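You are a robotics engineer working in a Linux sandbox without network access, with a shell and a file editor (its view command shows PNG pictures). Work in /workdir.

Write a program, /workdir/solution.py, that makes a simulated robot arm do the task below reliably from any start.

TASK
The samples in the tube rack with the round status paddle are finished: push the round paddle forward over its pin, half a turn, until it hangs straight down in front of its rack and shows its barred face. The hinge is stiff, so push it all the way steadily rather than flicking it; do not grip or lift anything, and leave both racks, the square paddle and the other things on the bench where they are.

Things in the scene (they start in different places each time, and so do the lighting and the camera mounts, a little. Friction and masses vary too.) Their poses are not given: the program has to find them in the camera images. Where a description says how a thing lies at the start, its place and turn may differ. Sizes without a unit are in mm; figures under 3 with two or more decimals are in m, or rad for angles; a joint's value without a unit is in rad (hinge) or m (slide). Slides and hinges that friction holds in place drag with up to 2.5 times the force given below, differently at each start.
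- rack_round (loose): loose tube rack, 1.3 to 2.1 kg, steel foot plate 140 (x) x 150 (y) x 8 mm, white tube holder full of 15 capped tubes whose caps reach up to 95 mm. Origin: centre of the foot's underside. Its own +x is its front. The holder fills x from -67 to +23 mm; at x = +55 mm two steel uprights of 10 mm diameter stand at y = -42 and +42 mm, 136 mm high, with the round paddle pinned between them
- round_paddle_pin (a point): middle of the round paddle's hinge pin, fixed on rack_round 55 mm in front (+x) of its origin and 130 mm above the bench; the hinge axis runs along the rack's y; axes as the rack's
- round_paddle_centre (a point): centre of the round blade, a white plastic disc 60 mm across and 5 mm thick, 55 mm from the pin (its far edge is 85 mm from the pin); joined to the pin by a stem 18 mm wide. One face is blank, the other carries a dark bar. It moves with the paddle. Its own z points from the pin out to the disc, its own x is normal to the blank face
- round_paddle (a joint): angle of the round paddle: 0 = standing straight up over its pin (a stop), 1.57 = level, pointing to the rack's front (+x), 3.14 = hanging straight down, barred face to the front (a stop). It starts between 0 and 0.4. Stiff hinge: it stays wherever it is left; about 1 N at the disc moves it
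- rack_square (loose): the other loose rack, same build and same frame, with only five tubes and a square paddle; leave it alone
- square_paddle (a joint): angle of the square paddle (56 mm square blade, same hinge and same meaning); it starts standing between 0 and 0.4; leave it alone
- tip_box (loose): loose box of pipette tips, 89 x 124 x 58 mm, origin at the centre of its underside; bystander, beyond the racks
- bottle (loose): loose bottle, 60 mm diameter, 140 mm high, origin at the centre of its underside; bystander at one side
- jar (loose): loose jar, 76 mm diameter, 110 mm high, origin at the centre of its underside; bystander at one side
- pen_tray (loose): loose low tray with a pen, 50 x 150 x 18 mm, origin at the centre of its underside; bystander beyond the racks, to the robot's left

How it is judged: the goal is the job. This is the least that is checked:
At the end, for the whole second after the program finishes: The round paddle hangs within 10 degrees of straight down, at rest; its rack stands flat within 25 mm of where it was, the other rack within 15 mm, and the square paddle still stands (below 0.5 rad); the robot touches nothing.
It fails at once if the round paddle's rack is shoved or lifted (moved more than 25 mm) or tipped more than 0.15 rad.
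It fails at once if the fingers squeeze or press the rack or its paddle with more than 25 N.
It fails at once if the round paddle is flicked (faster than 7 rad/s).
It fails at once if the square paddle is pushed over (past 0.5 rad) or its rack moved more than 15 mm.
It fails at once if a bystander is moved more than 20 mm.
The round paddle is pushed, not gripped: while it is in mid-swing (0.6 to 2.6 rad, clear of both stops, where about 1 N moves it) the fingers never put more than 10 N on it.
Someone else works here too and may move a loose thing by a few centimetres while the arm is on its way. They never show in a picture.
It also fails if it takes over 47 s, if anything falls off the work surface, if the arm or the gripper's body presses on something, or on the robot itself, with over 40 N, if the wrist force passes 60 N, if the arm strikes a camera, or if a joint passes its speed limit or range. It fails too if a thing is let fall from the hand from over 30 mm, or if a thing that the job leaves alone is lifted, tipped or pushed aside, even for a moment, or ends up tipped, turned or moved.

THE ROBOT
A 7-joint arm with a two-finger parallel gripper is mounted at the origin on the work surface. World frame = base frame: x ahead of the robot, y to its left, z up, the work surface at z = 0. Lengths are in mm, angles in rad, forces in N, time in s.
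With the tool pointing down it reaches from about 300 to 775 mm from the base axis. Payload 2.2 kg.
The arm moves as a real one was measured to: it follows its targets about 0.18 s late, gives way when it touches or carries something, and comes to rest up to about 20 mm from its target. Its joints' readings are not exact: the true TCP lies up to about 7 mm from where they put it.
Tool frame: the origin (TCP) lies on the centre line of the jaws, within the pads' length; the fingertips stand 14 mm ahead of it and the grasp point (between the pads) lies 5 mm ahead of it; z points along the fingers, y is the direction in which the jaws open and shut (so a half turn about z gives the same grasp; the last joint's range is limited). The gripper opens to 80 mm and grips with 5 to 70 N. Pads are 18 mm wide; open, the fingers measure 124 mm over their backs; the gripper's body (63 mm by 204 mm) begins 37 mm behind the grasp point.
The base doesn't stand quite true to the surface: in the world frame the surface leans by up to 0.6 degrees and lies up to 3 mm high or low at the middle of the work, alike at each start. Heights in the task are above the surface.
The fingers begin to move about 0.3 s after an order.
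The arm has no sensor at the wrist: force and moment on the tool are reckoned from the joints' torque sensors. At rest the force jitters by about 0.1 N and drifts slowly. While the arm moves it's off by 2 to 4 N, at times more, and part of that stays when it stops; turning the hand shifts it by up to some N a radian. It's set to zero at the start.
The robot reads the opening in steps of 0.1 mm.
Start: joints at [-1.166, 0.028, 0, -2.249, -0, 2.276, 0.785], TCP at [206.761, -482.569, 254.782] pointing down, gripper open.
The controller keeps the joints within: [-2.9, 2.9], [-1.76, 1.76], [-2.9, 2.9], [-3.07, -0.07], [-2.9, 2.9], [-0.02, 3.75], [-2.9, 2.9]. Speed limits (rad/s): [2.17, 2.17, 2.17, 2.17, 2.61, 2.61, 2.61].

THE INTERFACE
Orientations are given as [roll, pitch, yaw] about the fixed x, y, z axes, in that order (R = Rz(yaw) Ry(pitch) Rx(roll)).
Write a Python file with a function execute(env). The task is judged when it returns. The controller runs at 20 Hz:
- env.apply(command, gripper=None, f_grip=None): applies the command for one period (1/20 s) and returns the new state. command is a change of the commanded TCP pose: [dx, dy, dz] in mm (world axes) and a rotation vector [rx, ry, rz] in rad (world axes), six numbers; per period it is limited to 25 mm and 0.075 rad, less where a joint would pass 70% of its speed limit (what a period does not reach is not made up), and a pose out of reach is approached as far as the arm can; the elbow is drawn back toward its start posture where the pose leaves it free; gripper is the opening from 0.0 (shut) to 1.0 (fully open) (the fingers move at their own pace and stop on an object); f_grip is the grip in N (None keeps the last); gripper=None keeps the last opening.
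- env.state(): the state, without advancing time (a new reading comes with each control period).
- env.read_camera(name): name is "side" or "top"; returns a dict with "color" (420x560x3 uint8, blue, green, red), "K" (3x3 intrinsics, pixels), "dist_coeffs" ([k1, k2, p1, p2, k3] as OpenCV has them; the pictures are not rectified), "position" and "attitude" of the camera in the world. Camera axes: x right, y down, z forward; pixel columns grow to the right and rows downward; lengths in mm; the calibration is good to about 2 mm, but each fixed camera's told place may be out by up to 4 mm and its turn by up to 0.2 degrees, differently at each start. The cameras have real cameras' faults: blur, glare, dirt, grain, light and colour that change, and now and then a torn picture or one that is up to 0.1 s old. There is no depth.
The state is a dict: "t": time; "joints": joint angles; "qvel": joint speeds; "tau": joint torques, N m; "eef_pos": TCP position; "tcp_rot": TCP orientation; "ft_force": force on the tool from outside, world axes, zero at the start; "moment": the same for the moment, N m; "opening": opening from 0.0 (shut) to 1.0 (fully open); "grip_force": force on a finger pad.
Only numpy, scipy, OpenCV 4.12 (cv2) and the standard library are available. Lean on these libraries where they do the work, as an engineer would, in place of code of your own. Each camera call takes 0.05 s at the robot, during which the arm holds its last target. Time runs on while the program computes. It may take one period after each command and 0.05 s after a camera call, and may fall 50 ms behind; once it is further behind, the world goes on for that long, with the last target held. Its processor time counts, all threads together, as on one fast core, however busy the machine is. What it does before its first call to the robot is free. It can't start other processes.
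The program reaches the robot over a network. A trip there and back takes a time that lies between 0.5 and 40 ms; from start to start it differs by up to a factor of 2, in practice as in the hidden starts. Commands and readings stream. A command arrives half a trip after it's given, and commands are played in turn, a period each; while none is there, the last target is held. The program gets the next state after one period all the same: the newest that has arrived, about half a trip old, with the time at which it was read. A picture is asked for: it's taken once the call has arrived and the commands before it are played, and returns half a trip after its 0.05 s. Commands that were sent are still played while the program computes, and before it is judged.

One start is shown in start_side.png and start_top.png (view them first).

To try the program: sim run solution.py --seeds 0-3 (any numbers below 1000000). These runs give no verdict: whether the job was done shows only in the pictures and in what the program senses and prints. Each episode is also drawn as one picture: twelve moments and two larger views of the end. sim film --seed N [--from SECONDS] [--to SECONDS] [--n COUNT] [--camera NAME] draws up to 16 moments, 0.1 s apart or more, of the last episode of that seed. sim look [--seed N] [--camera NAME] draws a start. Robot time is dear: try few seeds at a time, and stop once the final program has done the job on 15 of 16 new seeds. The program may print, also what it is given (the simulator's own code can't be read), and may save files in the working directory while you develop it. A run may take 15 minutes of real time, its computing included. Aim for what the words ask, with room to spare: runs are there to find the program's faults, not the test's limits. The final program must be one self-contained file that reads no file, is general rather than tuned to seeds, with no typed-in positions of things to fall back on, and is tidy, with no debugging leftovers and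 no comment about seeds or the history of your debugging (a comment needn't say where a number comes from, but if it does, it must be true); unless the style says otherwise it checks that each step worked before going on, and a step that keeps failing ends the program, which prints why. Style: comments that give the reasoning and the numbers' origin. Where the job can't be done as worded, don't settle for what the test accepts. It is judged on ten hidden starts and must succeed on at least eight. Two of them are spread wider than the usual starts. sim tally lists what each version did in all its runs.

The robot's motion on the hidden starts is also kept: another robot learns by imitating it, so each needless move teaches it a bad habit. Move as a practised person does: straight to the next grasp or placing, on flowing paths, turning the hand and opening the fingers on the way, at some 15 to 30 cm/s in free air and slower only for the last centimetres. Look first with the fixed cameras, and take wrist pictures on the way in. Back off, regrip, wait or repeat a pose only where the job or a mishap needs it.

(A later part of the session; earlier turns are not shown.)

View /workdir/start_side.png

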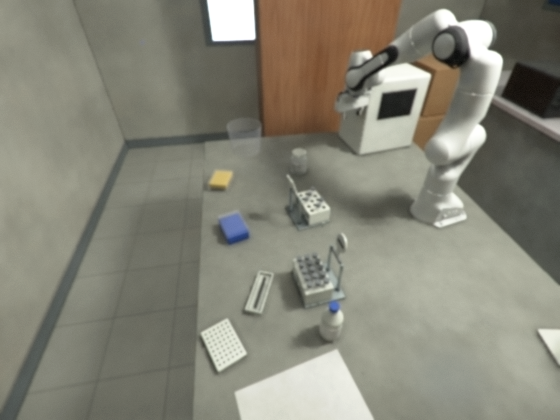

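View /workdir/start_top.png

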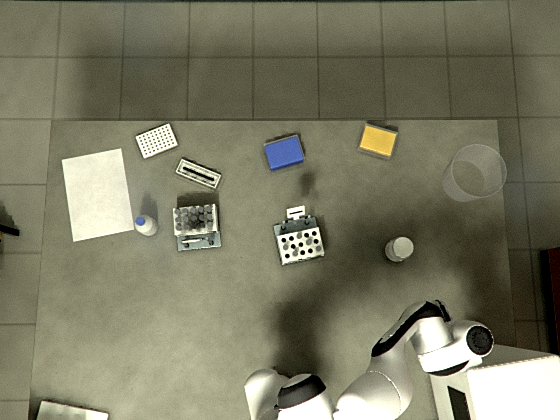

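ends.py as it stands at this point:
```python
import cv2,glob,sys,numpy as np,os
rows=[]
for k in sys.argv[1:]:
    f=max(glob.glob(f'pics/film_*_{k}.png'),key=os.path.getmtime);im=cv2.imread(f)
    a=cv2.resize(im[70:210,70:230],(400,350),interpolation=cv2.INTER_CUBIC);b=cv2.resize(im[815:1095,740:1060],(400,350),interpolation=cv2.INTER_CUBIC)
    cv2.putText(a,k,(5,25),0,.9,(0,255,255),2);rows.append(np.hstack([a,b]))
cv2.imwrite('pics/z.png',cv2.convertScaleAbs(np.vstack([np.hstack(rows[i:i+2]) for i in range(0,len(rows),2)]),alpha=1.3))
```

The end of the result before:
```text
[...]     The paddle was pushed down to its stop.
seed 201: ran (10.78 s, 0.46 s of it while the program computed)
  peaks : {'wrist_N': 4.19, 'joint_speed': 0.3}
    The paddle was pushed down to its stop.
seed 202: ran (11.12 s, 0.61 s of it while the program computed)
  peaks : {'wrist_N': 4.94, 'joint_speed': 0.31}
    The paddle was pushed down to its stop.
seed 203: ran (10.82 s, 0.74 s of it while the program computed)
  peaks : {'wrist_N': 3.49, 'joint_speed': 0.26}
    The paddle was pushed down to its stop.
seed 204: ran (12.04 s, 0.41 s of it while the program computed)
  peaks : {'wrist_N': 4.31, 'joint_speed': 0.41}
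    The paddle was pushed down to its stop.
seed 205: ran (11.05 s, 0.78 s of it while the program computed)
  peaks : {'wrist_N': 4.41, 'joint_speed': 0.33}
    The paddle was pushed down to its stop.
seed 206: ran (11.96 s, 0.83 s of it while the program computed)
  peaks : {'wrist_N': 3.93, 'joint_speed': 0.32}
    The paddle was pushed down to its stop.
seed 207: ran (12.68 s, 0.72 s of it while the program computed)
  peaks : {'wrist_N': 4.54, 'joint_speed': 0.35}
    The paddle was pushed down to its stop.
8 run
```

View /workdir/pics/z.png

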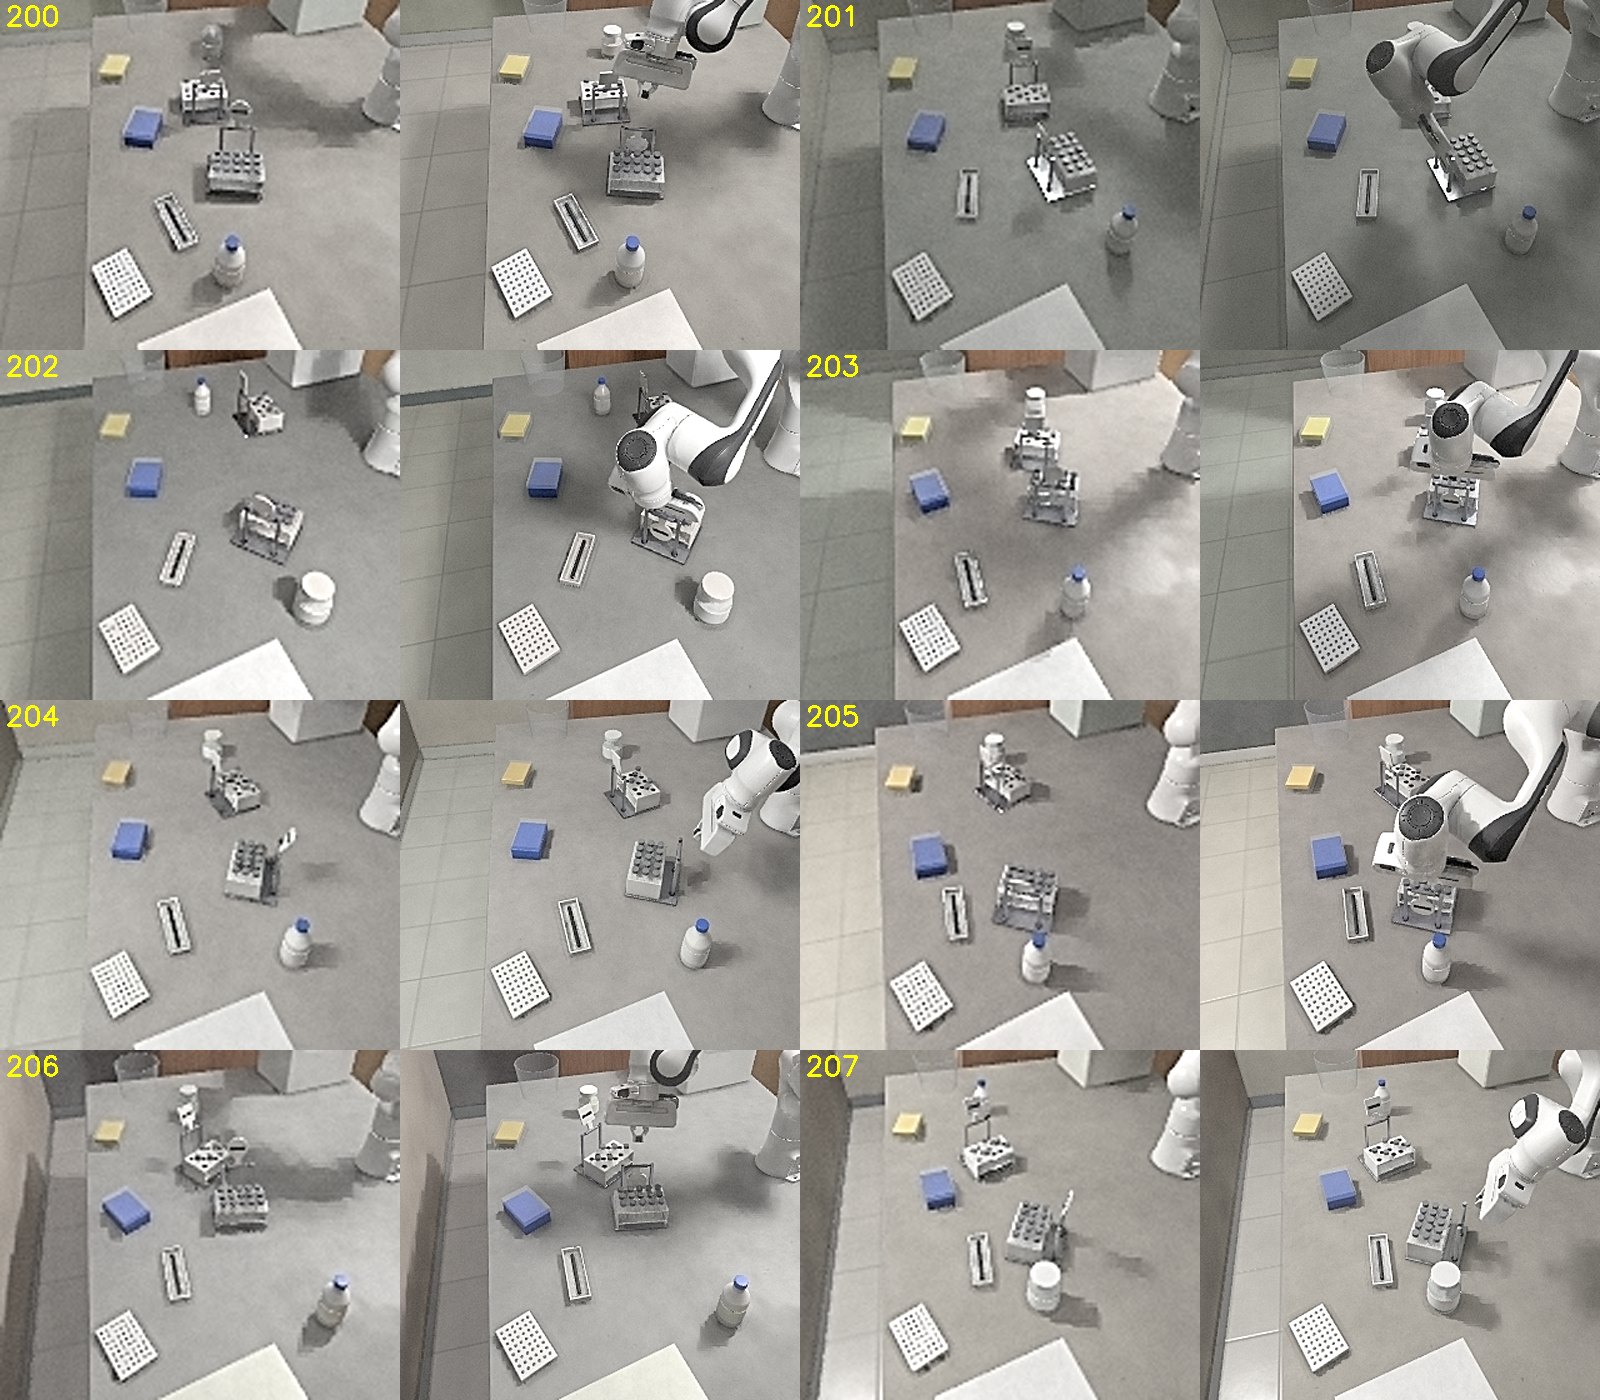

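```bash
cd /workdir && sim run solution.py --seeds 208-215 | grep -v 'printed:\|drawn'; python3 ends.py 208 209 210 211 212 213 214 215
```

```bash
cd /workdir && cat solution.py
```

```text
seed 208: ran (11.12 s, 0.78 s of it while the program computed)
  peaks (forces smoothed over 0.04 s; joint_speed as a share of its limit): {'wrist_N': 3.9, 'joint_speed': 0.26}
    The paddle was pushed down to its stop.
seed 209: ran (10.07 s, 0.42 s of it while the program computed)
  peaks (forces smoothed over 0.04 s; joint_speed as a share of its limit): {'wrist_N': 4.15, 'joint_speed': 0.4}
    The paddle was pushed down to its stop.
seed 210: ran (9.62 s, 0.77 s of it while the program computed)
  peaks (forces smoothed over 0.04 s; joint_speed as a share of its limit): {'wrist_N': 5.8, 'joint_speed': 0.33}
    The paddle was pushed down to its stop.
seed 211: ran (11.38 s, 0.31 s of it while the program computed)
  peaks (forces smoothed over 0.04 s; joint_speed as a share of its limit): {'wrist_N': 4.93, 'joint_speed': 0.35}
    The paddle was pushed down to its stop.
seed 212: ran (9.73 s, 0.47 s of it while the program computed)
  peaks (forces smoothed over 0.04 s; joint_speed as a share of its limit): {'wrist_N': 5.54, 'joint_speed': 0.41}
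    The paddle was pushed down to its stop.
seed 213: ran (9.42 s, 0.55 s of it while the program computed)
  peaks (forces smoothed over 0.04 s; joint_speed as a share of its limit): {'wrist_N': 3.74, 'joint_speed': 0.19}
    The paddle was pushed down to its stop.
seed 214: ran (10.62 s, 0.68 s of it while the program computed)
  peaks (forces smoothed over 0.04 s; joint_speed as a share of its limit): {'wrist_N': 3.66, 'joint_speed': 0.24}
    The paddle was pushed down to its stop.
seed 215: ran (11.69 s, 0.49 s of it while the program computed)
  peaks (forces smoothed over 0.04 s; joint_speed as a share of its limit): {'wrist_N': 4.21, 'joint_speed': 0.26}
    The paddle was pushed down to its stop.
8 run
```

```text
"""Push the round status paddle over its pin until it hangs straight down.

1. Find both racks, the jar and the bottle by matching drawn models to the pictures.
2. Plan one stroke of the shut fingertips round the pin.  The hand leans as it goes,
   so that its body misses the rack's uprights and whatever stands near by.
3. Fly in, checking on the way that nothing was moved, and push until the stop is felt.
4. Lift clear and check the paddle in the pictures.

Lengths are in mm, angles in rad, forces in N.  A rack's pose is (x, y, yaw, paddle angle).
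"""
from collections import deque
from functools import lru_cache

import cv2
import numpy as np
from scipy.interpolate import BSpline, PchipInterpolator
from scipy.ndimage import gaussian_filter1d, maximum_filter1d
from scipy.optimize import least_squares
from scipy.spatial.transform import Rotation, Slerp

cv2.setNumThreads(1)        # processor time counts over all threads, so more gain nothing

BENCH_Z = 3.0               # touching the bench with the fingertips gave 1 to 4 mm
PIN = np.array([55.0, 0.0, 130.0])      # in the rack's frame, from the task
UP = np.array([0.0, 0.0, 1.0])


class Failure(Exception):
    """A step failed in a way that trying again will not mend."""


# ---------------------------------------------------------------- geometry

def rot_x(a):
    c, s = np.cos(a), np.sin(a)
    return np.array([[1, 0, 0], [0, c, -s], [0, s, c]])


def rot_y(a):
    c, s = np.cos(a), np.sin(a)
    return np.array([[c, 0, s], [0, 1, 0], [-s, 0, c]])


def rot_z(a):
    c, s = np.cos(a), np.sin(a)
    return np.array([[c, -s, 0], [s, c, 0], [0, 0, 1]])


def box(x0, x1, y0, y1, z0, z1):
    return np.array([(x, y, z) for x in (x0, x1) for y in (y0, y1) for z in (z0, z1)], float)


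def ring(x, y, z, radius, n=12):
    a = np.linspace(0, 2 * np.pi, n, endpoint=False)
    return np.c_[x + radius * np.cos(a), y + radius * np.sin(a), np.full(n, z)]


def cylinder(x, y, radius, z0, z1):
    return np.vstack([ring(x, y, z0, radius), ring(x, y, z1, radius)])


def to_world(points, pose):
    return points @ rot_z(pose[2]).T + (pose[0], pose[1], BENCH_Z)


def to_rack(points, pose):
    return (points - np.array([pose[0], pose[1], BENCH_Z])) @ rot_z(pose[2])


def ease(u):
    """0 to 1 with no jump in slope at either end."""
    u = np.clip(u, 0, 1)
    return u * u * (3 - 2 * u)


# ---------------------------------------------------------------- the arm's shape

# Modified Denavit-Hartenberg rows (a, d, alpha) of a Franka Panda.  With the TCP 205.6 mm
# along the last axis they reproduce the pose that this robot reports.
DH = [(0, 333, 0), (0, 0, -np.pi / 2), (0, 316, np.pi / 2), (82.5, 0, np.pi / 2),
      (-82.5, 384, -np.pi / 2), (0, 0, np.pi / 2), (88, 0, np.pi / 2)]
WRIST_LENGTH, WRIST_OFFSET = 205.6, 88.0
SHOULDER = np.array([0.0, 0.0, 333.0])
JOINT_LOW = np.array([-2.9, -1.76, -2.9, -3.07, -2.9, -0.02, -2.9])
JOINT_HIGH = np.array([2.9, 1.76, 2.9, -0.07, 2.9, 3.75, 2.9])
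JOINT_SPEEDS = np.array([2.17, 2.17, 2.17, 2.17, 2.61, 2.61, 2.61])

# The hand's parts as tapered blocks in the tool frame: (half x, half y, z) at the front and at
# the back.  Sizes follow the task and a picture of the hand from its narrow side, which showed
# the body tapering to 38 mm at the fingers.  The tips' thickness and the wrist are estimates.
FINGERS = np.array([(9, 12, 14), (10.5, 22, -32)])
BODY = np.array([(19, 102, -32), (33, 102, -98)])
WRIST = np.array([(46, 60, -98), (46, 50, -290)])


def corners(part, margin=0):
    return np.vstack([box(-x - margin, x + margin, -y - margin, y + margin, z - margin, z + margin)
                      for x, y, z in part])


def kinematics(q):
    """Joint origins, joint axes, TCP position and TCP orientation."""
    p, r, origins, axes = np.zeros(3), np.eye(3), [], []
    for (a, d, alpha), angle in zip(DH, q):
        p = p + a * r[:, 0]
        r = r @ rot_x(alpha) @ rot_z(angle)
        p = p + d * r[:, 2]
        origins.append(p)
        axes.append(r[:, 2])
    return np.array(origins), np.array(axes), p + WRIST_LENGTH * r[:, 2], r @ rot_z(-np.pi / 4)


# ---------------------------------------------------------------- pictures

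def fine_detail(image):
    """Drop the slow changes of brightness, which come from the light and not from things."""
    return image - cv2.GaussianBlur(image, (0, 0), 4)


def even_contrast(detail, reach):
    """Give dim and bright places a like say; the 4 keeps grain from being blown up."""
    return detail / np.sqrt(cv2.GaussianBlur(detail ** 2, (0, 0), reach) + 4)


def crop(image, window):
    x, y, w, h = window
    return image[y:y + h, x:x + w]


class View:
    """One camera's rectified picture.  The median of three shots drops grain and tears."""

    def __init__(self, name, shots, joints, error=0.0):
        shot = shots[0]
        self.name, self.K, self.position = name, shot["K"], np.array(shot["position"]) - error
        self.R = Rotation.from_euler("xyz", shot["attitude"]).as_matrix()
        colour = shot["color"]
        if len(shots) == 3:
            a, b, c = (s["color"] for s in shots)
            colour = np.maximum(np.minimum(a, b), np.minimum(np.maximum(a, b), c))
        if np.any(shot["dist_coeffs"]):
            colour = cv2.undistort(colour, self.K, shot["dist_coeffs"])
        self.colour = colour.astype(np.float32)
        self.grey = cv2.transform(self.colour, np.full((1, 3), 1 / 3))
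        if name == "top":       # this camera's edges ring and its grain is coarse
            self.grey = cv2.GaussianBlur(self.grey, (0, 0), 0.6)
        self.clear = self.clear_of_arm(joints)
        self.detail = fine_detail(self.grey) * self.clear

    def project(self, points):
        c = (points - self.position) @ self.R
        return c[..., :2] / c[..., 2:] * self.K[0, 0] + self.K[:2, 2]

    def on_plane(self, pixel, height):
        ray = self.R @ np.linalg.solve(self.K, [pixel[0], pixel[1], 1])
        return (self.position + ray * (BENCH_Z + height - self.position[2]) / ray[2])[:2]

    def shifted(self, pose, pixels):
        """The pose at which a thing shows so many pixels further on; 60 mm is its mid-height."""
        middle = self.project(to_world(60 * UP, pose))
        return np.r_[self.on_plane(middle + pixels, 60), pose[2:]]

    def window(self, points, pad):
        uv = self.project(points)
        low = np.maximum(np.floor(uv.min(0)) - pad, 0)
        high = np.minimum(np.ceil(uv.max(0)) + pad, self.grey.shape[::-1])
        return np.r_[low, high - low].astype(int)

    def fill(self, image, points, value):
        cv2.fillConvexPoly(image, cv2.convexHull(np.int32(self.project(points).round())), value)

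    def clear_of_arm(self, joints):
        """1 where the arm is not in the picture, 0 where it may be."""
        origins, axes, tcp, r = kinematics(joints)
        mask = np.ones_like(self.grey)
        for part in (FINGERS, BODY, WRIST):
            self.fill(mask, corners(part, 10) @ r.T + tcp, 0)
        shoulder, elbow, wrist, hub = origins[[1, 3, 4, 6]]
        bulge = wrist - 75 * axes[5]        # the forearm meets the wrist from one side
        for a, b, radius in ((shoulder, elbow, 95), (elbow, wrist, 80), (elbow, bulge, 70),
                             (wrist, hub, 65)):
            depth = min((a - self.position) @ self.R[:, 2], (b - self.position) @ self.R[:, 2])
            a, b = self.project(np.array([a, b])).astype(int).tolist()
            cv2.line(mask, a, b, 0, int(2 * radius * self.K[0, 0] / depth))
        return mask


def top_camera_error(view, joints):
    """How far this camera misplaces things on the bench, told by the dark cap on the wrist.

    The joints say where the cap is.  Its radius (32 mm) was fitted to trial pictures, and its
    place was set so that trial pushes met the stop, on average, where it was expected.
    """
    origins, axes, _, r = kinematics(joints)
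    centre = origins[6] - 63 * axes[6] + (0, -3.3, 0)
    shifts = np.mgrid[-14:14.1:0.5, -14:14.1:0.5, 0:1].reshape(3, -1).T

    def shade(radius):
        points = centre + ring(0, 0, 0, radius, 40) @ r.T + shifts[:, None]
        return cv2.remap(view.grey, view.project(points).astype(np.float32), None, cv2.INTER_LINEAR)

    edge = shade(34.2) - shade(30.2)        # bright outside the rim, dark inside
    scores = np.tanh(2 * edge / (np.percentile(np.abs(edge), 90) + 1)).mean(1)
    if scores.max() < 0.65:                 # clear sightings scored 0.8 and more
        return np.zeros(3)
    # An error of turn is a third larger at the bench than at the cap; one of place is the same.
    return 1.15 * shifts[scores.argmax()]


def has_moved(before, now, hull):
    """Whether what showed inside the hull in one picture has shifted in a later one."""
    window, area = before.window(hull, 1), before.window(hull, 20)
    outline = np.zeros_like(before.grey)
    before.fill(outline, hull, 1)
    outline = crop(outline * before.clear, window)
    # The arm's shadow and its reflection in the steel change the contrast from place to place.
    template = even_contrast(crop(before.detail, window), 2) * outline
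    detail = even_contrast(crop(now.detail, area), 2)
    # Normalised correlation, over those pixels only that the arm hides in neither picture.
    product = cv2.matchTemplate(detail, template, cv2.TM_CCORR)
    old = cv2.matchTemplate(crop(now.clear, area), template ** 2, cv2.TM_CCORR)
    new = cv2.matchTemplate(detail ** 2, outline, cv2.TM_CCORR)
    in_sight = old > 0.4 * np.sum(template ** 2)
    scores = in_sight * product / np.sqrt(np.abs(old * new) + 1)
    x, y = window[:2] - area[:2]
    _, best, _, place = cv2.minMaxLoc(scores)
    shift = np.hypot(place[0] - x, place[1] - y)
    if not in_sight[y, x]:
        return False
    # Under the arm's shadow an unmoved rack scored as low as 0.26, but still best where it was.
    still = scores[y, x]
    return still < 0.12 or (shift > 1.5 and (still < 0.4 or best > still + 0.08))


# ---------------------------------------------------------------- drawing and fitting a rack

# Kinds of surface, each drawn in one shade.  WELL is the deck in the tubes' shadow.
(BENCH, FOOT, RIM, DECK, WELL, WALL, FACE, GAP, CAP, TUBE, HOLE, POST, BLADE, BAR) = range(14)
# Usual brightness above the bench's, in bench units, after fits to trial pictures.
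SHADES = {"top": np.array([0, .3, -1., 1.1, .33, .55, .3, .05, .45, .4, -.4, -.07, .75, -.2]),
          "side": np.array([0, -.07, -.25, .55, .02, .16, .0, .03, -.06, .3, -.45, -.2, .25, -.2])}
BLUR = {"top": 0.6, "side": 1.2}        # pixels, fitted likewise
OVERSAMPLE = 4
RACK_HULL = np.vstack([box(-70, 70, -75, 75, 0, 95), box(55, 90, -47, 47, 130, 215)])
SWING_HULL = np.vstack([RACK_HULL, box(55, 140, -30, 30, 45, 215)])


@lru_cache(maxsize=None)
def holder_parts(kind, open_face):
    """Convex parts of the tube holder, hindmost first.

    The deck's height and width and the tubes' pitch and size, which the task does not give,
    were fitted to trial pictures.
    """
    parts = [(WALL, box(-67, 23, -70, 70, 8, 63))]
    if open_face is not None:
        parts += [(FACE, box(open_face, open_face, -70, 70, 8, 63)),
                  (GAP, box(open_face, open_face, -66, 66, 12, 49))]
    parts.append((DECK, box(-67, 23, -70, 70, 63, 63)))
    if kind == "round":
        parts.append((WELL, box(-53.5, 9.5, -55, 55, 63, 63)))
    # The square paddle's rack has a tube in every third place.
    places = [(-22 + 26.8 * i, 26 * j, kind == "round" or (i - j) % 3 == 1)
              for i in (-1, 0, 1) for j in range(-2, 3)]
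    parts += [(HOLE, ring(x, y, 63, 7.5)) for x, y, full in places if not full]
    parts += [(TUBE, cylinder(x, y, 9.5, 63, 78)) for x, y, full in places if full]
    parts += [(CAP, cylinder(x, y, 9, 78, 95)) for x, y, full in places if full]
    return parts


FOOT_PARTS = [(RIM, box(-70, 70, -75, 75, 0, 8)), (FOOT, box(-70, 70, -75, 75, 8, 8))]
UPRIGHTS = [[(POST, cylinder(55, y, 9, 8, 14)), (POST, cylinder(55, y, 5, 8, 136))]
            for y in (-42, 42)]
PIN_PART = (POST, box(51, 59, -42, 42, 126, 134))
STEM = box(-2.5, 2.5, -9, 9, 0, 30)
BLADES = {"round": cylinder(-55, 0, 30, -2.5, 2.5) @ rot_y(np.pi / 2).T,
          "square": box(-2.5, 2.5, -28, 28, 27, 83)}
BAR_MARK = box(-2.5, -2.5, -23, 23, 49, 61)


def draw_rack(view, kind, pose, window):
    """Oversampled picture of which surface shows where, painted from back to front."""
    eye = to_rack(view.position, pose)
    holder = holder_parts(kind, 23 if eye[0] > 23 else -67 if eye[0] < -67 else None)
    swing = rot_y(pose[3])
    paddle = [(BLADE, STEM), (BLADE, BLADES[kind])]
    if (eye - PIN) @ swing[:, 0] < 0:
        paddle.append((BAR, BAR_MARK))
    far, near = UPRIGHTS if eye[1] > 0 else UPRIGHTS[::-1]
    gantry = far + [PIN_PART] + [(s, p @ swing.T + PIN) for s, p in paddle] + near
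    parts = FOOT_PARTS + (holder + gantry if eye[0] > 35 else gantry + holder)
    uv = view.project(to_world(np.vstack([p for _, p in parts]), pose))
    uv = np.int32((((uv - window[:2] + 0.5) * OVERSAMPLE - 0.5) * 16).round())  # 4 fraction bits
    labels, first = np.zeros(window[:1:-1] * OVERSAMPLE, np.uint8), 0
    for surface, p in parts:
        cv2.fillConvexPoly(labels, cv2.convexHull(uv[first:first + len(p)]), surface, cv2.LINE_8, 4)
        first += len(p)
    return labels


def paint(view, labels, shades):
    """What the camera would see of the drawing with these shades."""
    table = np.zeros(256, np.float32)
    table[:len(shades)] = shades
    image = cv2.resize(cv2.LUT(labels, table), None, fx=1 / OVERSAMPLE, fy=1 / OVERSAMPLE,
                       interpolation=cv2.INTER_AREA)
    return cv2.GaussianBlur(image, (0, 0), BLUR[view.name])


def fit_shades(view, labels, window, region=None):
    """Fit every surface's shade, held loosely to the usual ones, as the light is unknown.

    Returns the shades, the share of the picture's detail they explain and the pixels used.
    """
    basis = np.stack([fine_detail(paint(view, labels, e)).ravel() for e in np.eye(BAR + 1)[1:]], 1)
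    if region is None:
        region = cv2.dilate(np.uint8(labels[::OVERSAMPLE, ::OVERSAMPLE] > 0), np.ones((5, 5)))
    used = (region * crop(view.clear, window)).ravel()
    basis, seen = basis * used[:, None], crop(view.detail, window).ravel() * used
    usual = SHADES[view.name][1:]
    expected = basis @ usual
    usual = usual * max(expected @ seen, 0) / (expected @ expected + 1e-6)
    shades = usual + np.linalg.solve(basis.T @ basis + 2 * np.eye(len(usual)),
                                     basis.T @ (seen - basis @ usual))
    rest = seen - basis @ shades
    return np.r_[0, shades], 1 - (rest @ rest + 1e-6) / (seen @ seen + 1e-6), used


def fit_rack(view, kind, pose, rounds):
    """Refine a pose by Gauss-Newton steps on the picture; returns it and its score.

    Differences are taken over about half a pixel, since the drawing is stepped below that.
    Large residuals (shadows, glare) are weighted down.
    """
< truncated lines 335-751 >
        track.append(q)
    return np.array(track)


def suit_to_joints(path, joints):
    """Slow the path where a joint would hurry; False if the joints cannot follow it."""
    # The elbow's bend hardly depends on the controller's choice, so it needs the least margin.
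    margin = np.array([0.12, 0.12, 0.12, 0.03, 0.12, 0.12, 0.12])
    for allowed in (1.1, 0.68):     # the controller clips at 70 % of a joint's speed limit
        track = predict_joints(joints, path)
        if track is None or np.any(np.minimum(track - JOINT_LOW, JOINT_HIGH - track) < margin):
            return False
        rate = (np.abs(np.diff(track, axis=0)) / PERIOD / JOINT_SPEEDS).max(1)
        if rate.max() > allowed:
            return False
        if rate.max() < 0.6 or allowed < 1:
            return True
        stretch = gaussian_filter1d(maximum_filter1d(np.maximum(rate / 0.5, 1), 7), 2)
        path.retime(PERIOD * stretch)


def plan(scene, start, start_rot, joints):
    """One path from where the hand is to just beyond the paddle's lower stop.

    The hand may be either way round; the way that turns it less is tried first.
    """
    rack = scene["round"]
    for style in styles(scene):
        end_radius = style[7] + OUTWARD_SLIDE
        angles = np.linspace(-RUN_UP / START_RADIUS, np.pi + CREEP_BEYOND / end_radius, 130)
        tcp, rot = stroke_poses(rack, style, angles)
        # Slow down gently (100 mm/s^2), so that the arm has settled into the creep by the stop.
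        to_go = np.maximum((np.pi - angles) * end_radius - CREEP_BEFORE, 0)
        speed = np.minimum(PUSH_SPEED, np.sqrt(CREEP_SPEED ** 2 + 2 * 100 * to_go))
        carried = rot_z(bearing(tcp[0]) - bearing(start)) @ start_rot
        hands = sorted((rot, rot @ rot_z(np.pi)), key=lambda r: -np.trace(r[0].T @ carried))
        for rot in hands:
            in_tcp, in_rot = way_in(scene, start, start_rot, tcp[0], rot[0], rot_z(rack[2])[:, 0])
            n = len(in_tcp) - 1
            path = Path(np.vstack([in_tcp[:n], tcp]), np.vstack([in_rot[:n], rot]),
                        np.r_[np.full(n, FREE_SPEED), speed], np.r_[np.full(n, -1), angles])
            if suit_to_joints(path, joints):
                return path
    raise Failure("no stroke clears the things around the rack within the arm's limits")


def way_out(rack, tcp, rot, upright, joints):
    """Off the paddle's face and straight up, which leads away from all neighbours.

    The hand keeps its lean unless that would line it up with the forearm as it rises.
    """
    out = rot_z(rack[2])[:, 0]
    for end_rot, lift in ((rot, 130), (upright, 130), (upright, 80), (rot, 40)):
        way = curve([tcp, tcp + 14 * out + 3 * UP, tcp + 18 * out + lift / 4 * UP,
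                     tcp + 20 * out + lift * UP])
        path = Path(way, turning(way, rot, end_rot), FREE_SPEED, np.zeros(len(way)))
        if suit_to_joints(path, joints):
            break
    return path


def way_back(tcp, rot, goal, goal_rot):
    """Up to cruising height and across to a pose from which the bench can be seen."""
    above = np.r_[tcp[:2], max(tcp[2], CRUISE_Z + 15) + 1]
    way = curve([tcp, above, above + 0.25 * np.r_[(goal - tcp)[:2], 0], goal])
    return Path(way, turning(way, rot, goal_rot), FREE_SPEED, np.zeros(len(way)))


# ---------------------------------------------------------------- driving the arm

class Arm:
    """Streams poses to the controller, making up for the joints' friction and sag."""

    # The arm is taken to get its targets 0.1 s late and to be drawn to them by springs and
    # dampers in the joints and at the tool (SI units).  The springs are assumed; with the rest
    # fitted, this matched logged moves to about 2 mm.
    JOINT_SPRING = np.diag([40, 30, 50, 25, 35, 25, 10])
    TOOL_SPRING = np.diag([400, 400, 400, 15, 15, 15])
    JOINT_DAMPING = np.array([0.8, 4.7, 2.1, 4.8, 1.7, 1.8, 0.9])
    TOOL_DAMPING = np.array([41, 41, 41, 2.2, 2.2, 2.2])
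    FRICTION = np.array([0.5, 0.95, 0.9, 1.3, 1.0, 0.7, 0.45])
    SAG = np.array([0, -0.85, 0, 0.3, 0, 0, 0])
    DELAY = 0.1
    LAG = 0.21      # the arm's usual lag is left to it; only what bends the path is made up

    def __init__(self, env):
        self.env, self.state = env, env.state()
        self.tcp = np.array(self.state["eef_pos"])
        self.rot = Rotation.from_euler("xyz", self.state["tcp_rot"]).as_matrix()
        self.sent = self.tcp, self.rot
        self.trim, self.lead, self.direction = np.zeros(3), np.zeros(6), np.zeros(7)
        self.targets = deque([np.r_[self.state["t"], self.tcp]], maxlen=12)
        self.forces = deque([self.state["ft_force"]], maxlen=20)
        self.top_error = 0.0

    def behind(self):
        """How far the hand is from where the targets should have brought it by now."""
        times, *axes = np.transpose(self.targets)
        due = [np.interp(self.state["t"] - self.LAG, times, axis) for axis in axes]
        return np.array(due) - self.state["eef_pos"]

    def step(self, tcp, rot, yielding=np.zeros(3)):
        """Aim at a pose for one period.  No error is trimmed along the yielding direction."""
        q = np.array(self.state["joints"])
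        jacobian = jacobian_at(*kinematics(q)[:3])
        twist = twist_between(self.tcp, self.rot, tcp, rot)
        dq = joint_step(q, jacobian, twist)
        # Friction changes sides within a few mrad of a joint's turning back.
        self.direction += (np.sign(dq) - self.direction) * (1 - np.exp(-np.abs(dq) / 0.0015))
        drag = (self.FRICTION * self.direction + self.SAG
                + (self.JOINT_DAMPING * dq + jacobian.T @ (self.TOOL_DAMPING * twist)) / PERIOD)
        stiffness = self.JOINT_SPRING + jacobian.T @ self.TOOL_SPRING @ jacobian
        trail = jacobian @ np.linalg.solve(stiffness, drag)
        self.lead += 0.4 * (trail - (self.LAG - self.DELAY) * twist / PERIOD - self.lead)
        # Trim slowly because of the lag, and less at speed, where the error is mostly inertia.
        error, speed = self.behind(), np.linalg.norm(tcp - self.tcp) / PERIOD
        error -= yielding * (error @ yielding)
        self.trim = np.clip(self.trim + 1.8 * PERIOD * error / (1 + (speed / 110) ** 2), -25, 25)
        aim = tcp + self.trim + 1000 * self.lead[:3], cv2.Rodrigues(self.lead[3:])[0] @ rot
        move = twist_between(*self.sent, *aim) * (1000, 1000, 1000, 1, 1, 1)
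        # The controller drops what exceeds its limits, so the excess is kept for the next period.
        move /= max(1, np.linalg.norm(move[:3]) / 24, np.linalg.norm(move[3:]) / 0.072)
        # The fingers shut on the way, to make one stiff pusher; they grip nothing.
        self.state = self.env.apply(move, gripper=0.0, f_grip=10)
        self.sent = self.sent[0] + move[:3], cv2.Rodrigues(move[3:])[0] @ self.sent[1]
        self.tcp, self.rot = tcp, rot
        self.targets.append(np.r_[self.state["t"], tcp])
        self.forces.append(self.state["ft_force"])

    def bumped(self):
        """The force's zero wanders by several N, so it is judged against the last second."""
        forces = np.array(self.forces)
        return np.linalg.norm(forces[-2:].mean(0) - np.median(forces, 0)) > 10

    def follow(self, path):
        """Go along a path through free air and let the arm arrive."""
        suit_to_joints(path, np.array(self.state["joints"]))
        for tcp, rot in zip(path.tcp[1:], path.rot[1:]):
            self.step(tcp, rot)
        for _ in range(3):
            self.step(self.tcp, self.rot)

    def look_with_both(self):
        return {name: self.look(name, 3) for name in ("top", "side")}

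    def look(self, name, count=1):
        shots = [self.env.read_camera(name) for _ in range(count)]
        self.state = self.env.state()
        self.targets.append(np.r_[self.state["t"], self.tcp])
        return View(name, shots, self.state["joints"], self.top_error if name == "top" else 0.0)


# ---------------------------------------------------------------- the job

def survey(arm, earlier):
    """Find everything tall on the bench; after the first time, near where it was."""
    for _ in range(3):
        views = arm.look_with_both()
        if not earlier:
            error = top_camera_error(views["top"], arm.state["joints"])
            views["top"].position -= error
            arm.top_error = arm.top_error + error
        # The half-empty rack is the more striking, so it is found first and then blanked out.
        square = find_rack(views, "square", near=earlier.get("square"))
        if square is None:
            square = earlier.get("square")      # the arm may be hiding it
        rack = find_rack(views, "round", other=square, near=earlier.get("round"))
        if rack is not None and square is not None:
            if not earlier and racks_mixed_up(views["top"], rack, square):
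                rack, square = fit_rack(views["top"], "round", square, 4)[0], rack
            scene = {"round": rack, "square": square}
            for name in ("bottle", "jar"):
                found = find_vessel(views, name, scene.values(), near=earlier.get(name))
                if found is not None or name in earlier:
                    scene[name] = earlier[name] if found is None else found
                else:
                    print(f"No {name} seen on the bench.")
            return scene, views
    raise Failure("the two racks could not be made out in the pictures")


def close_by(scene, path):
    """Hulls of the things that a shift of a few centimetres could bring into the stroke."""
    stroke = np.flatnonzero(path.angle > 0)[::6]
    return [to_world(HULLS[name], pose) for name, pose in scene.items() if name != "round"
            and clearance(path.tcp[stroke], path.rot[stroke], neighbours({name: pose}),
                          (BODY, WRIST)).min() < 70]


def something_moved(arm, before, hulls):
    """Glance with one camera.  An alarm needs two pictures, as one may be torn."""
    def alarm():
        now = arm.look(before.name)
        return any(has_moved(before, now, hull) for hull in hulls)

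    return bool(hulls) and alarm() and alarm()


def push(arm, scene, views, path, overrun):
    """Fly in and push.  Returns "moved", "bumped", "felt" (the stop) or "overran" (it)."""
    inward = -rot_z(scene["round"][2])[:, 0]
    stop = np.array([np.interp(np.pi, path.angle, axis) for axis in path.tcp.T])
    # Glance while the fingertips are still above any paddle, and again just before they touch.
    # By then the hand hides the rack from above, but maybe not its neighbours.
    rack, near = [to_world(RACK_HULL, scene["round"])], close_by(scene, path)
    high, low = np.flatnonzero(path.tcp[:, 2] > 250)[-1], np.flatnonzero(path.angle > -0.4)[0]
    glances = {high - 3: ("top", near), high: ("side", rack + near), low: ("side", rack)}
    gaps, forces = [], []
    for i in range(1, len(path.tcp)):
        closing = path.angle[i] > 2 and (stop - path.tcp[i]) @ inward < CREEP_BEFORE
        arm.step(path.tcp[i], path.rot[i], inward * closing)
        if i in glances and something_moved(arm, views[glances[i][0]], glances[i][1]):
            return "moved"
        if arm.bumped():
            for j in range(i, max(i - 6, 0), -1):
                arm.step(path.tcp[j], path.rot[j])
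            return "bumped"
        gaps.append((stop - arm.state["eef_pos"]) @ inward)
        forces.append(-np.array(arm.state["ft_force"]) @ inward)
        if closing and gaps[-1] < 7:
            # A light rack slides at a few N more than the hinge needs, and the force reading
            # is noisy by 1 N.  So a small rise counts if the hand has stalled too.  The joints
            # also stick for a moment when they turn back, so a stall alone counts only if it is
            # a dead one and the hand is already past the stop's expected place.
            rise = np.mean(forces[-3:]) - np.median(forces[-15:-5])
            pace = (gaps[-4] - gaps[-1]) / (3 * PERIOD) / CREEP_SPEED
            if rise > (1.5 if pace < 0.35 else 3.5) or (pace < 0.15 and gaps[-1] < -1):
                return "felt"
            if gaps[-1] < -overrun:
                break
    return "overran"


def lookout(path, joints, view, rack):
    """The last pose on the way in at which the arm still left the rack's surroundings in view."""
    window = view.window(to_world(RACK_HULL, rack), 10)
    track = predict_joints(joints, path)
    for i in np.flatnonzero(path.angle <= -1)[::-2]:
        if crop(view.clear_of_arm(track[i]), window).mean() > 0.93:
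            return path.tcp[i], path.rot[i]
    return None


def do_job(arm):
    """Look, push and check; after a mishap, move out of the cameras' way and start over.

    In trials a paddle left 25 degrees short gave an evidence of -0.04 to -0.2, while none
    that was down gave less than -0.02.
    """
    scene, failed = {}, 0
    home = arm.tcp, arm.rot

    def step_aside():
        pose = lookout(path, joints, views["top"], scene["round"]) or home
        if np.linalg.norm(pose[0] - arm.tcp) > 5:
            arm.follow(way_back(arm.tcp, arm.rot, *pose))

    while True:
        scene, views = survey(arm, scene)
        joints = np.array(arm.state["joints"])
        path = plan(scene, arm.tcp, arm.rot, joints)
        # Trial pushes met the stop within about 6 mm of its expected place.  Going only a little
        # further than that bounds how much a rack can be slid unnoticed.
        outcome = push(arm, scene, views, path, overrun=9 + 3 * failed)
        if outcome in ("felt", "overran"):
            # Starting from where the hand really is takes the load off the paddle at once.
            upright = path.rot[np.argmax(path.angle > 0)]
            arm.follow(way_out(scene["round"], np.array(arm.state["eef_pos"]), arm.rot, upright,
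                               np.array(arm.state["joints"])))
            evidence, angle = paddle_evidence(arm.look_with_both(), scene["round"])
            if outcome == "felt" and evidence > -0.12:
                print("The paddle was pushed down to its stop.")
                return
            if outcome == "overran" and abs(evidence) < 0.05:
                step_aside()
                evidence, angle = paddle_evidence(arm.look_with_both(), scene["round"])
            if outcome == "overran" and evidence > -0.05:
                print("No stop was felt, but the pictures do not show the paddle short of it.")
                return
            scene["round"][3] = angle
        trouble = {"moved": "something was moved",
                   "bumped": "the hand met something"}.get(outcome, "the paddle is not down")
        failed += outcome != "moved"
        if failed == 3 or arm.state["t"] > 31:      # another try takes up to about 15 of the 47 s
            raise Failure(f"{trouble}, and no tries or no time are left")
        print(f"Looking again, as {trouble}.")
        step_aside()


def execute(env):
    try:
        do_job(Arm(env))
    except Failure as failure:
        print(f"Giving up: {failure}.")
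```

View /workdir/pics/z.png

```bash
cd /workdir && sim tally | tail -40; grep -n '^import\|^from\|open(\|seed' solution.py
```

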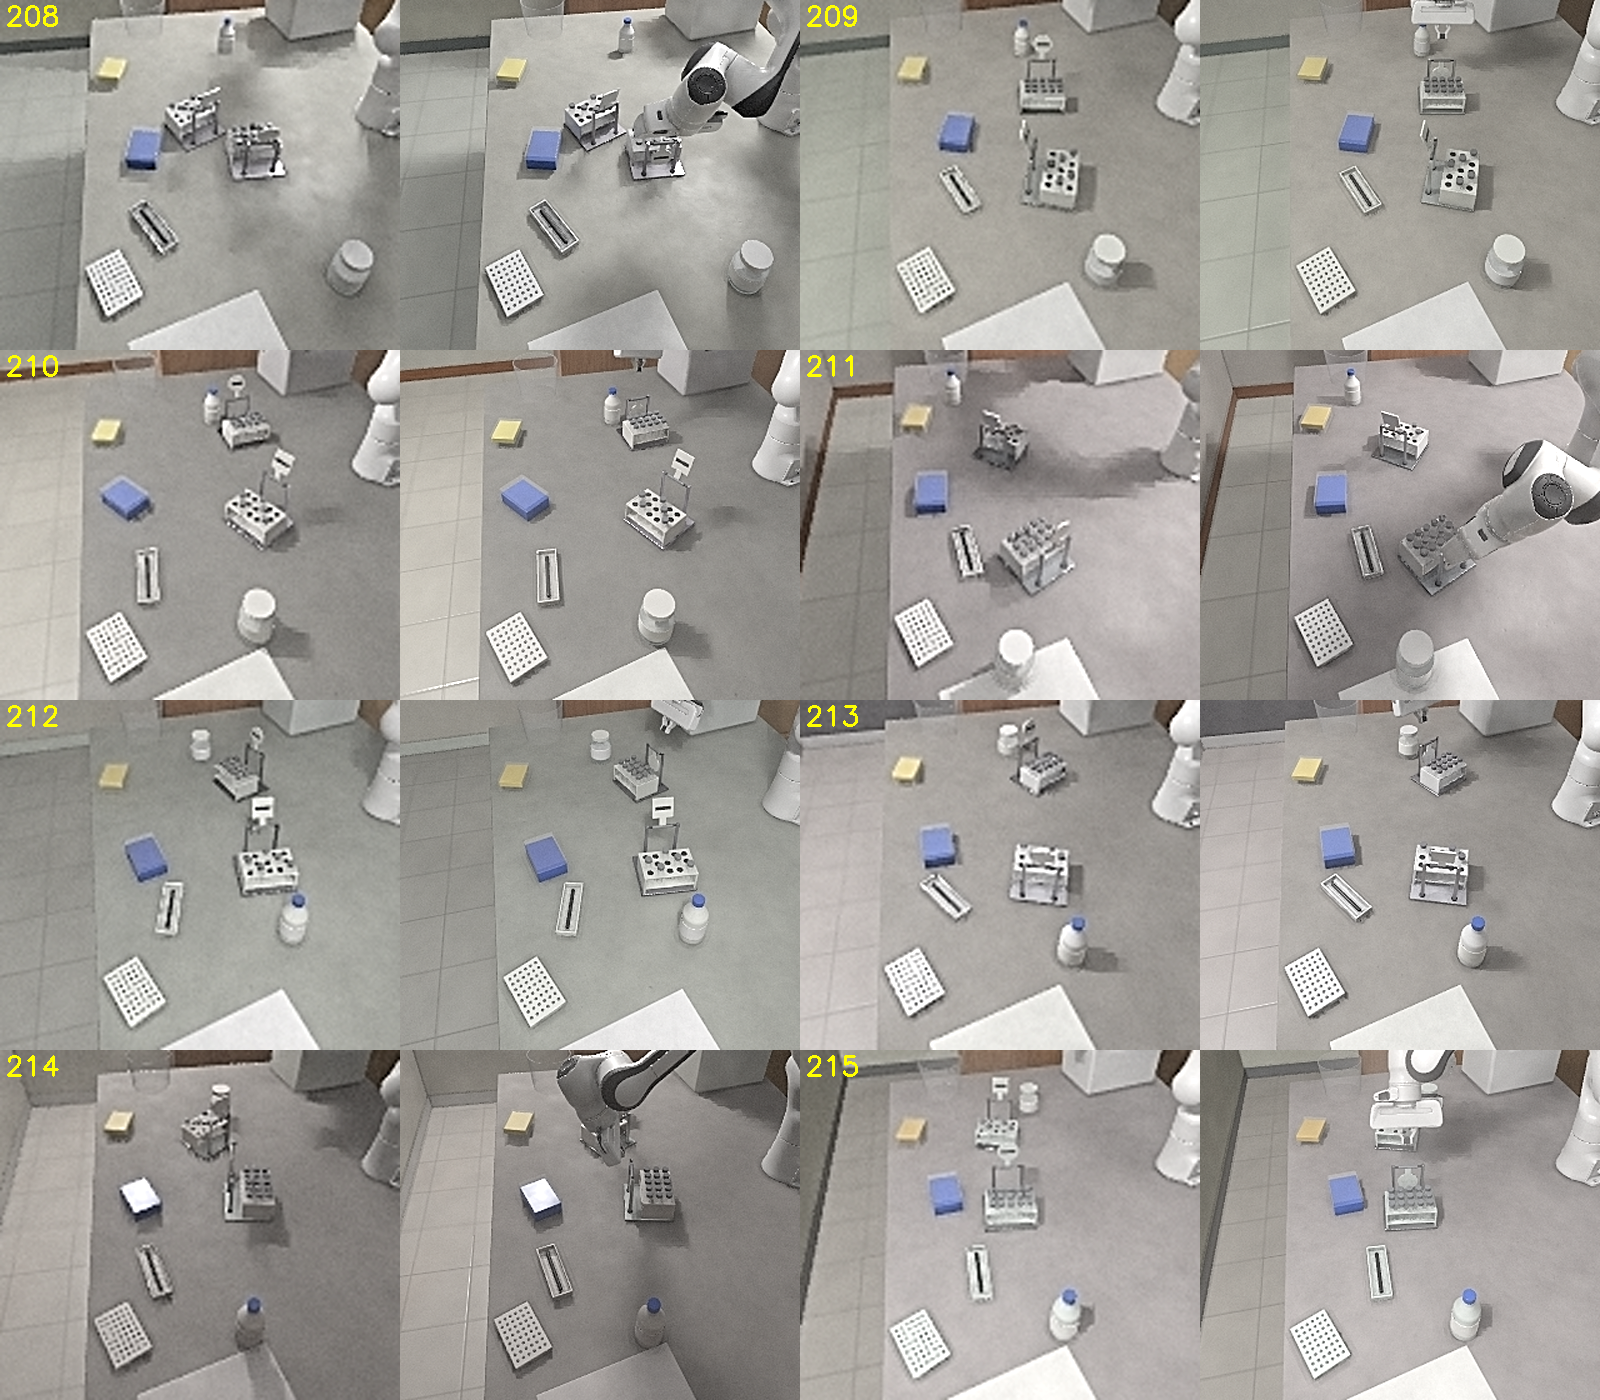

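```text
version 1, grab.py: 20 runs, on seeds 0-19; peak wrist force 0 N, highest fall 0 mm, largest shift of a thing to be left alone 0 mm
version 2, touch.py: 2 runs, on seeds 0,7; peak wrist force 17 N, highest fall 0 mm, largest shift of a thing to be left alone 2 mm
version 3, dev.py: 4 runs, on seeds 0-3; peak wrist force 8 N, highest fall 0 mm, largest shift of a thing to be left alone 5 mm
version 4, dev.py: 4 runs, on seeds 0-3; peak wrist force 7 N, highest fall 0 mm, largest shift of a thing to be left alone 7 mm
version 5, prof.py: 1 runs, on seeds 3; peak wrist force 1 N, highest fall 0 mm, largest shift of a thing to be left alone 0 mm
version 6, dev.py: 4 runs, on seeds 0-3; peak wrist force 7 N, highest fall 0 mm, largest shift of a thing to be left alone 1 mm
version 7, dev.py: 8 runs, on seeds 4-11; peak wrist force 5 N, highest fall 0 mm, largest shift of a thing to be left alone 1 mm
version 8, devf.py: 3 runs, on seeds 2,5,9; peak wrist force 6 N, highest fall 0 mm, largest shift of a thing to be left alone 0 mm
version 9, devf.py: 3 runs, on seeds 3,6,10; peak wrist force 5 N, highest fall 0 mm, largest shift of a thing to be left alone 0 mm
version 10, solution.py: 8 runs, on seeds 100-107; peak wrist force 8 N, highest fall 0 mm, largest shift of a thing to be left alone 5 mm
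version 11, dev.py: 2 runs, on seeds 106-107; peak wrist force 8 N, highest fall 0 mm, largest shift of a thing to be left alone 5 mm
version 12, solution.py as it stands: 16 runs, on seeds 200-215; peak wrist force 6 N, highest fall 0 mm, largest shift of a thing to be left alone 4 mm
11:from collections import deque
12:from functools import lru_cache
14:import cv2
15:import numpy as np
16:from scipy.interpolate import BSpline, PchipInterpolator
17:from scipy.ndimage import gaussian_filter1d, maximum_filter1d
18:from scipy.optimize import least_squares
19:from scipy.spatial.transform import Rotation, Slerp
```

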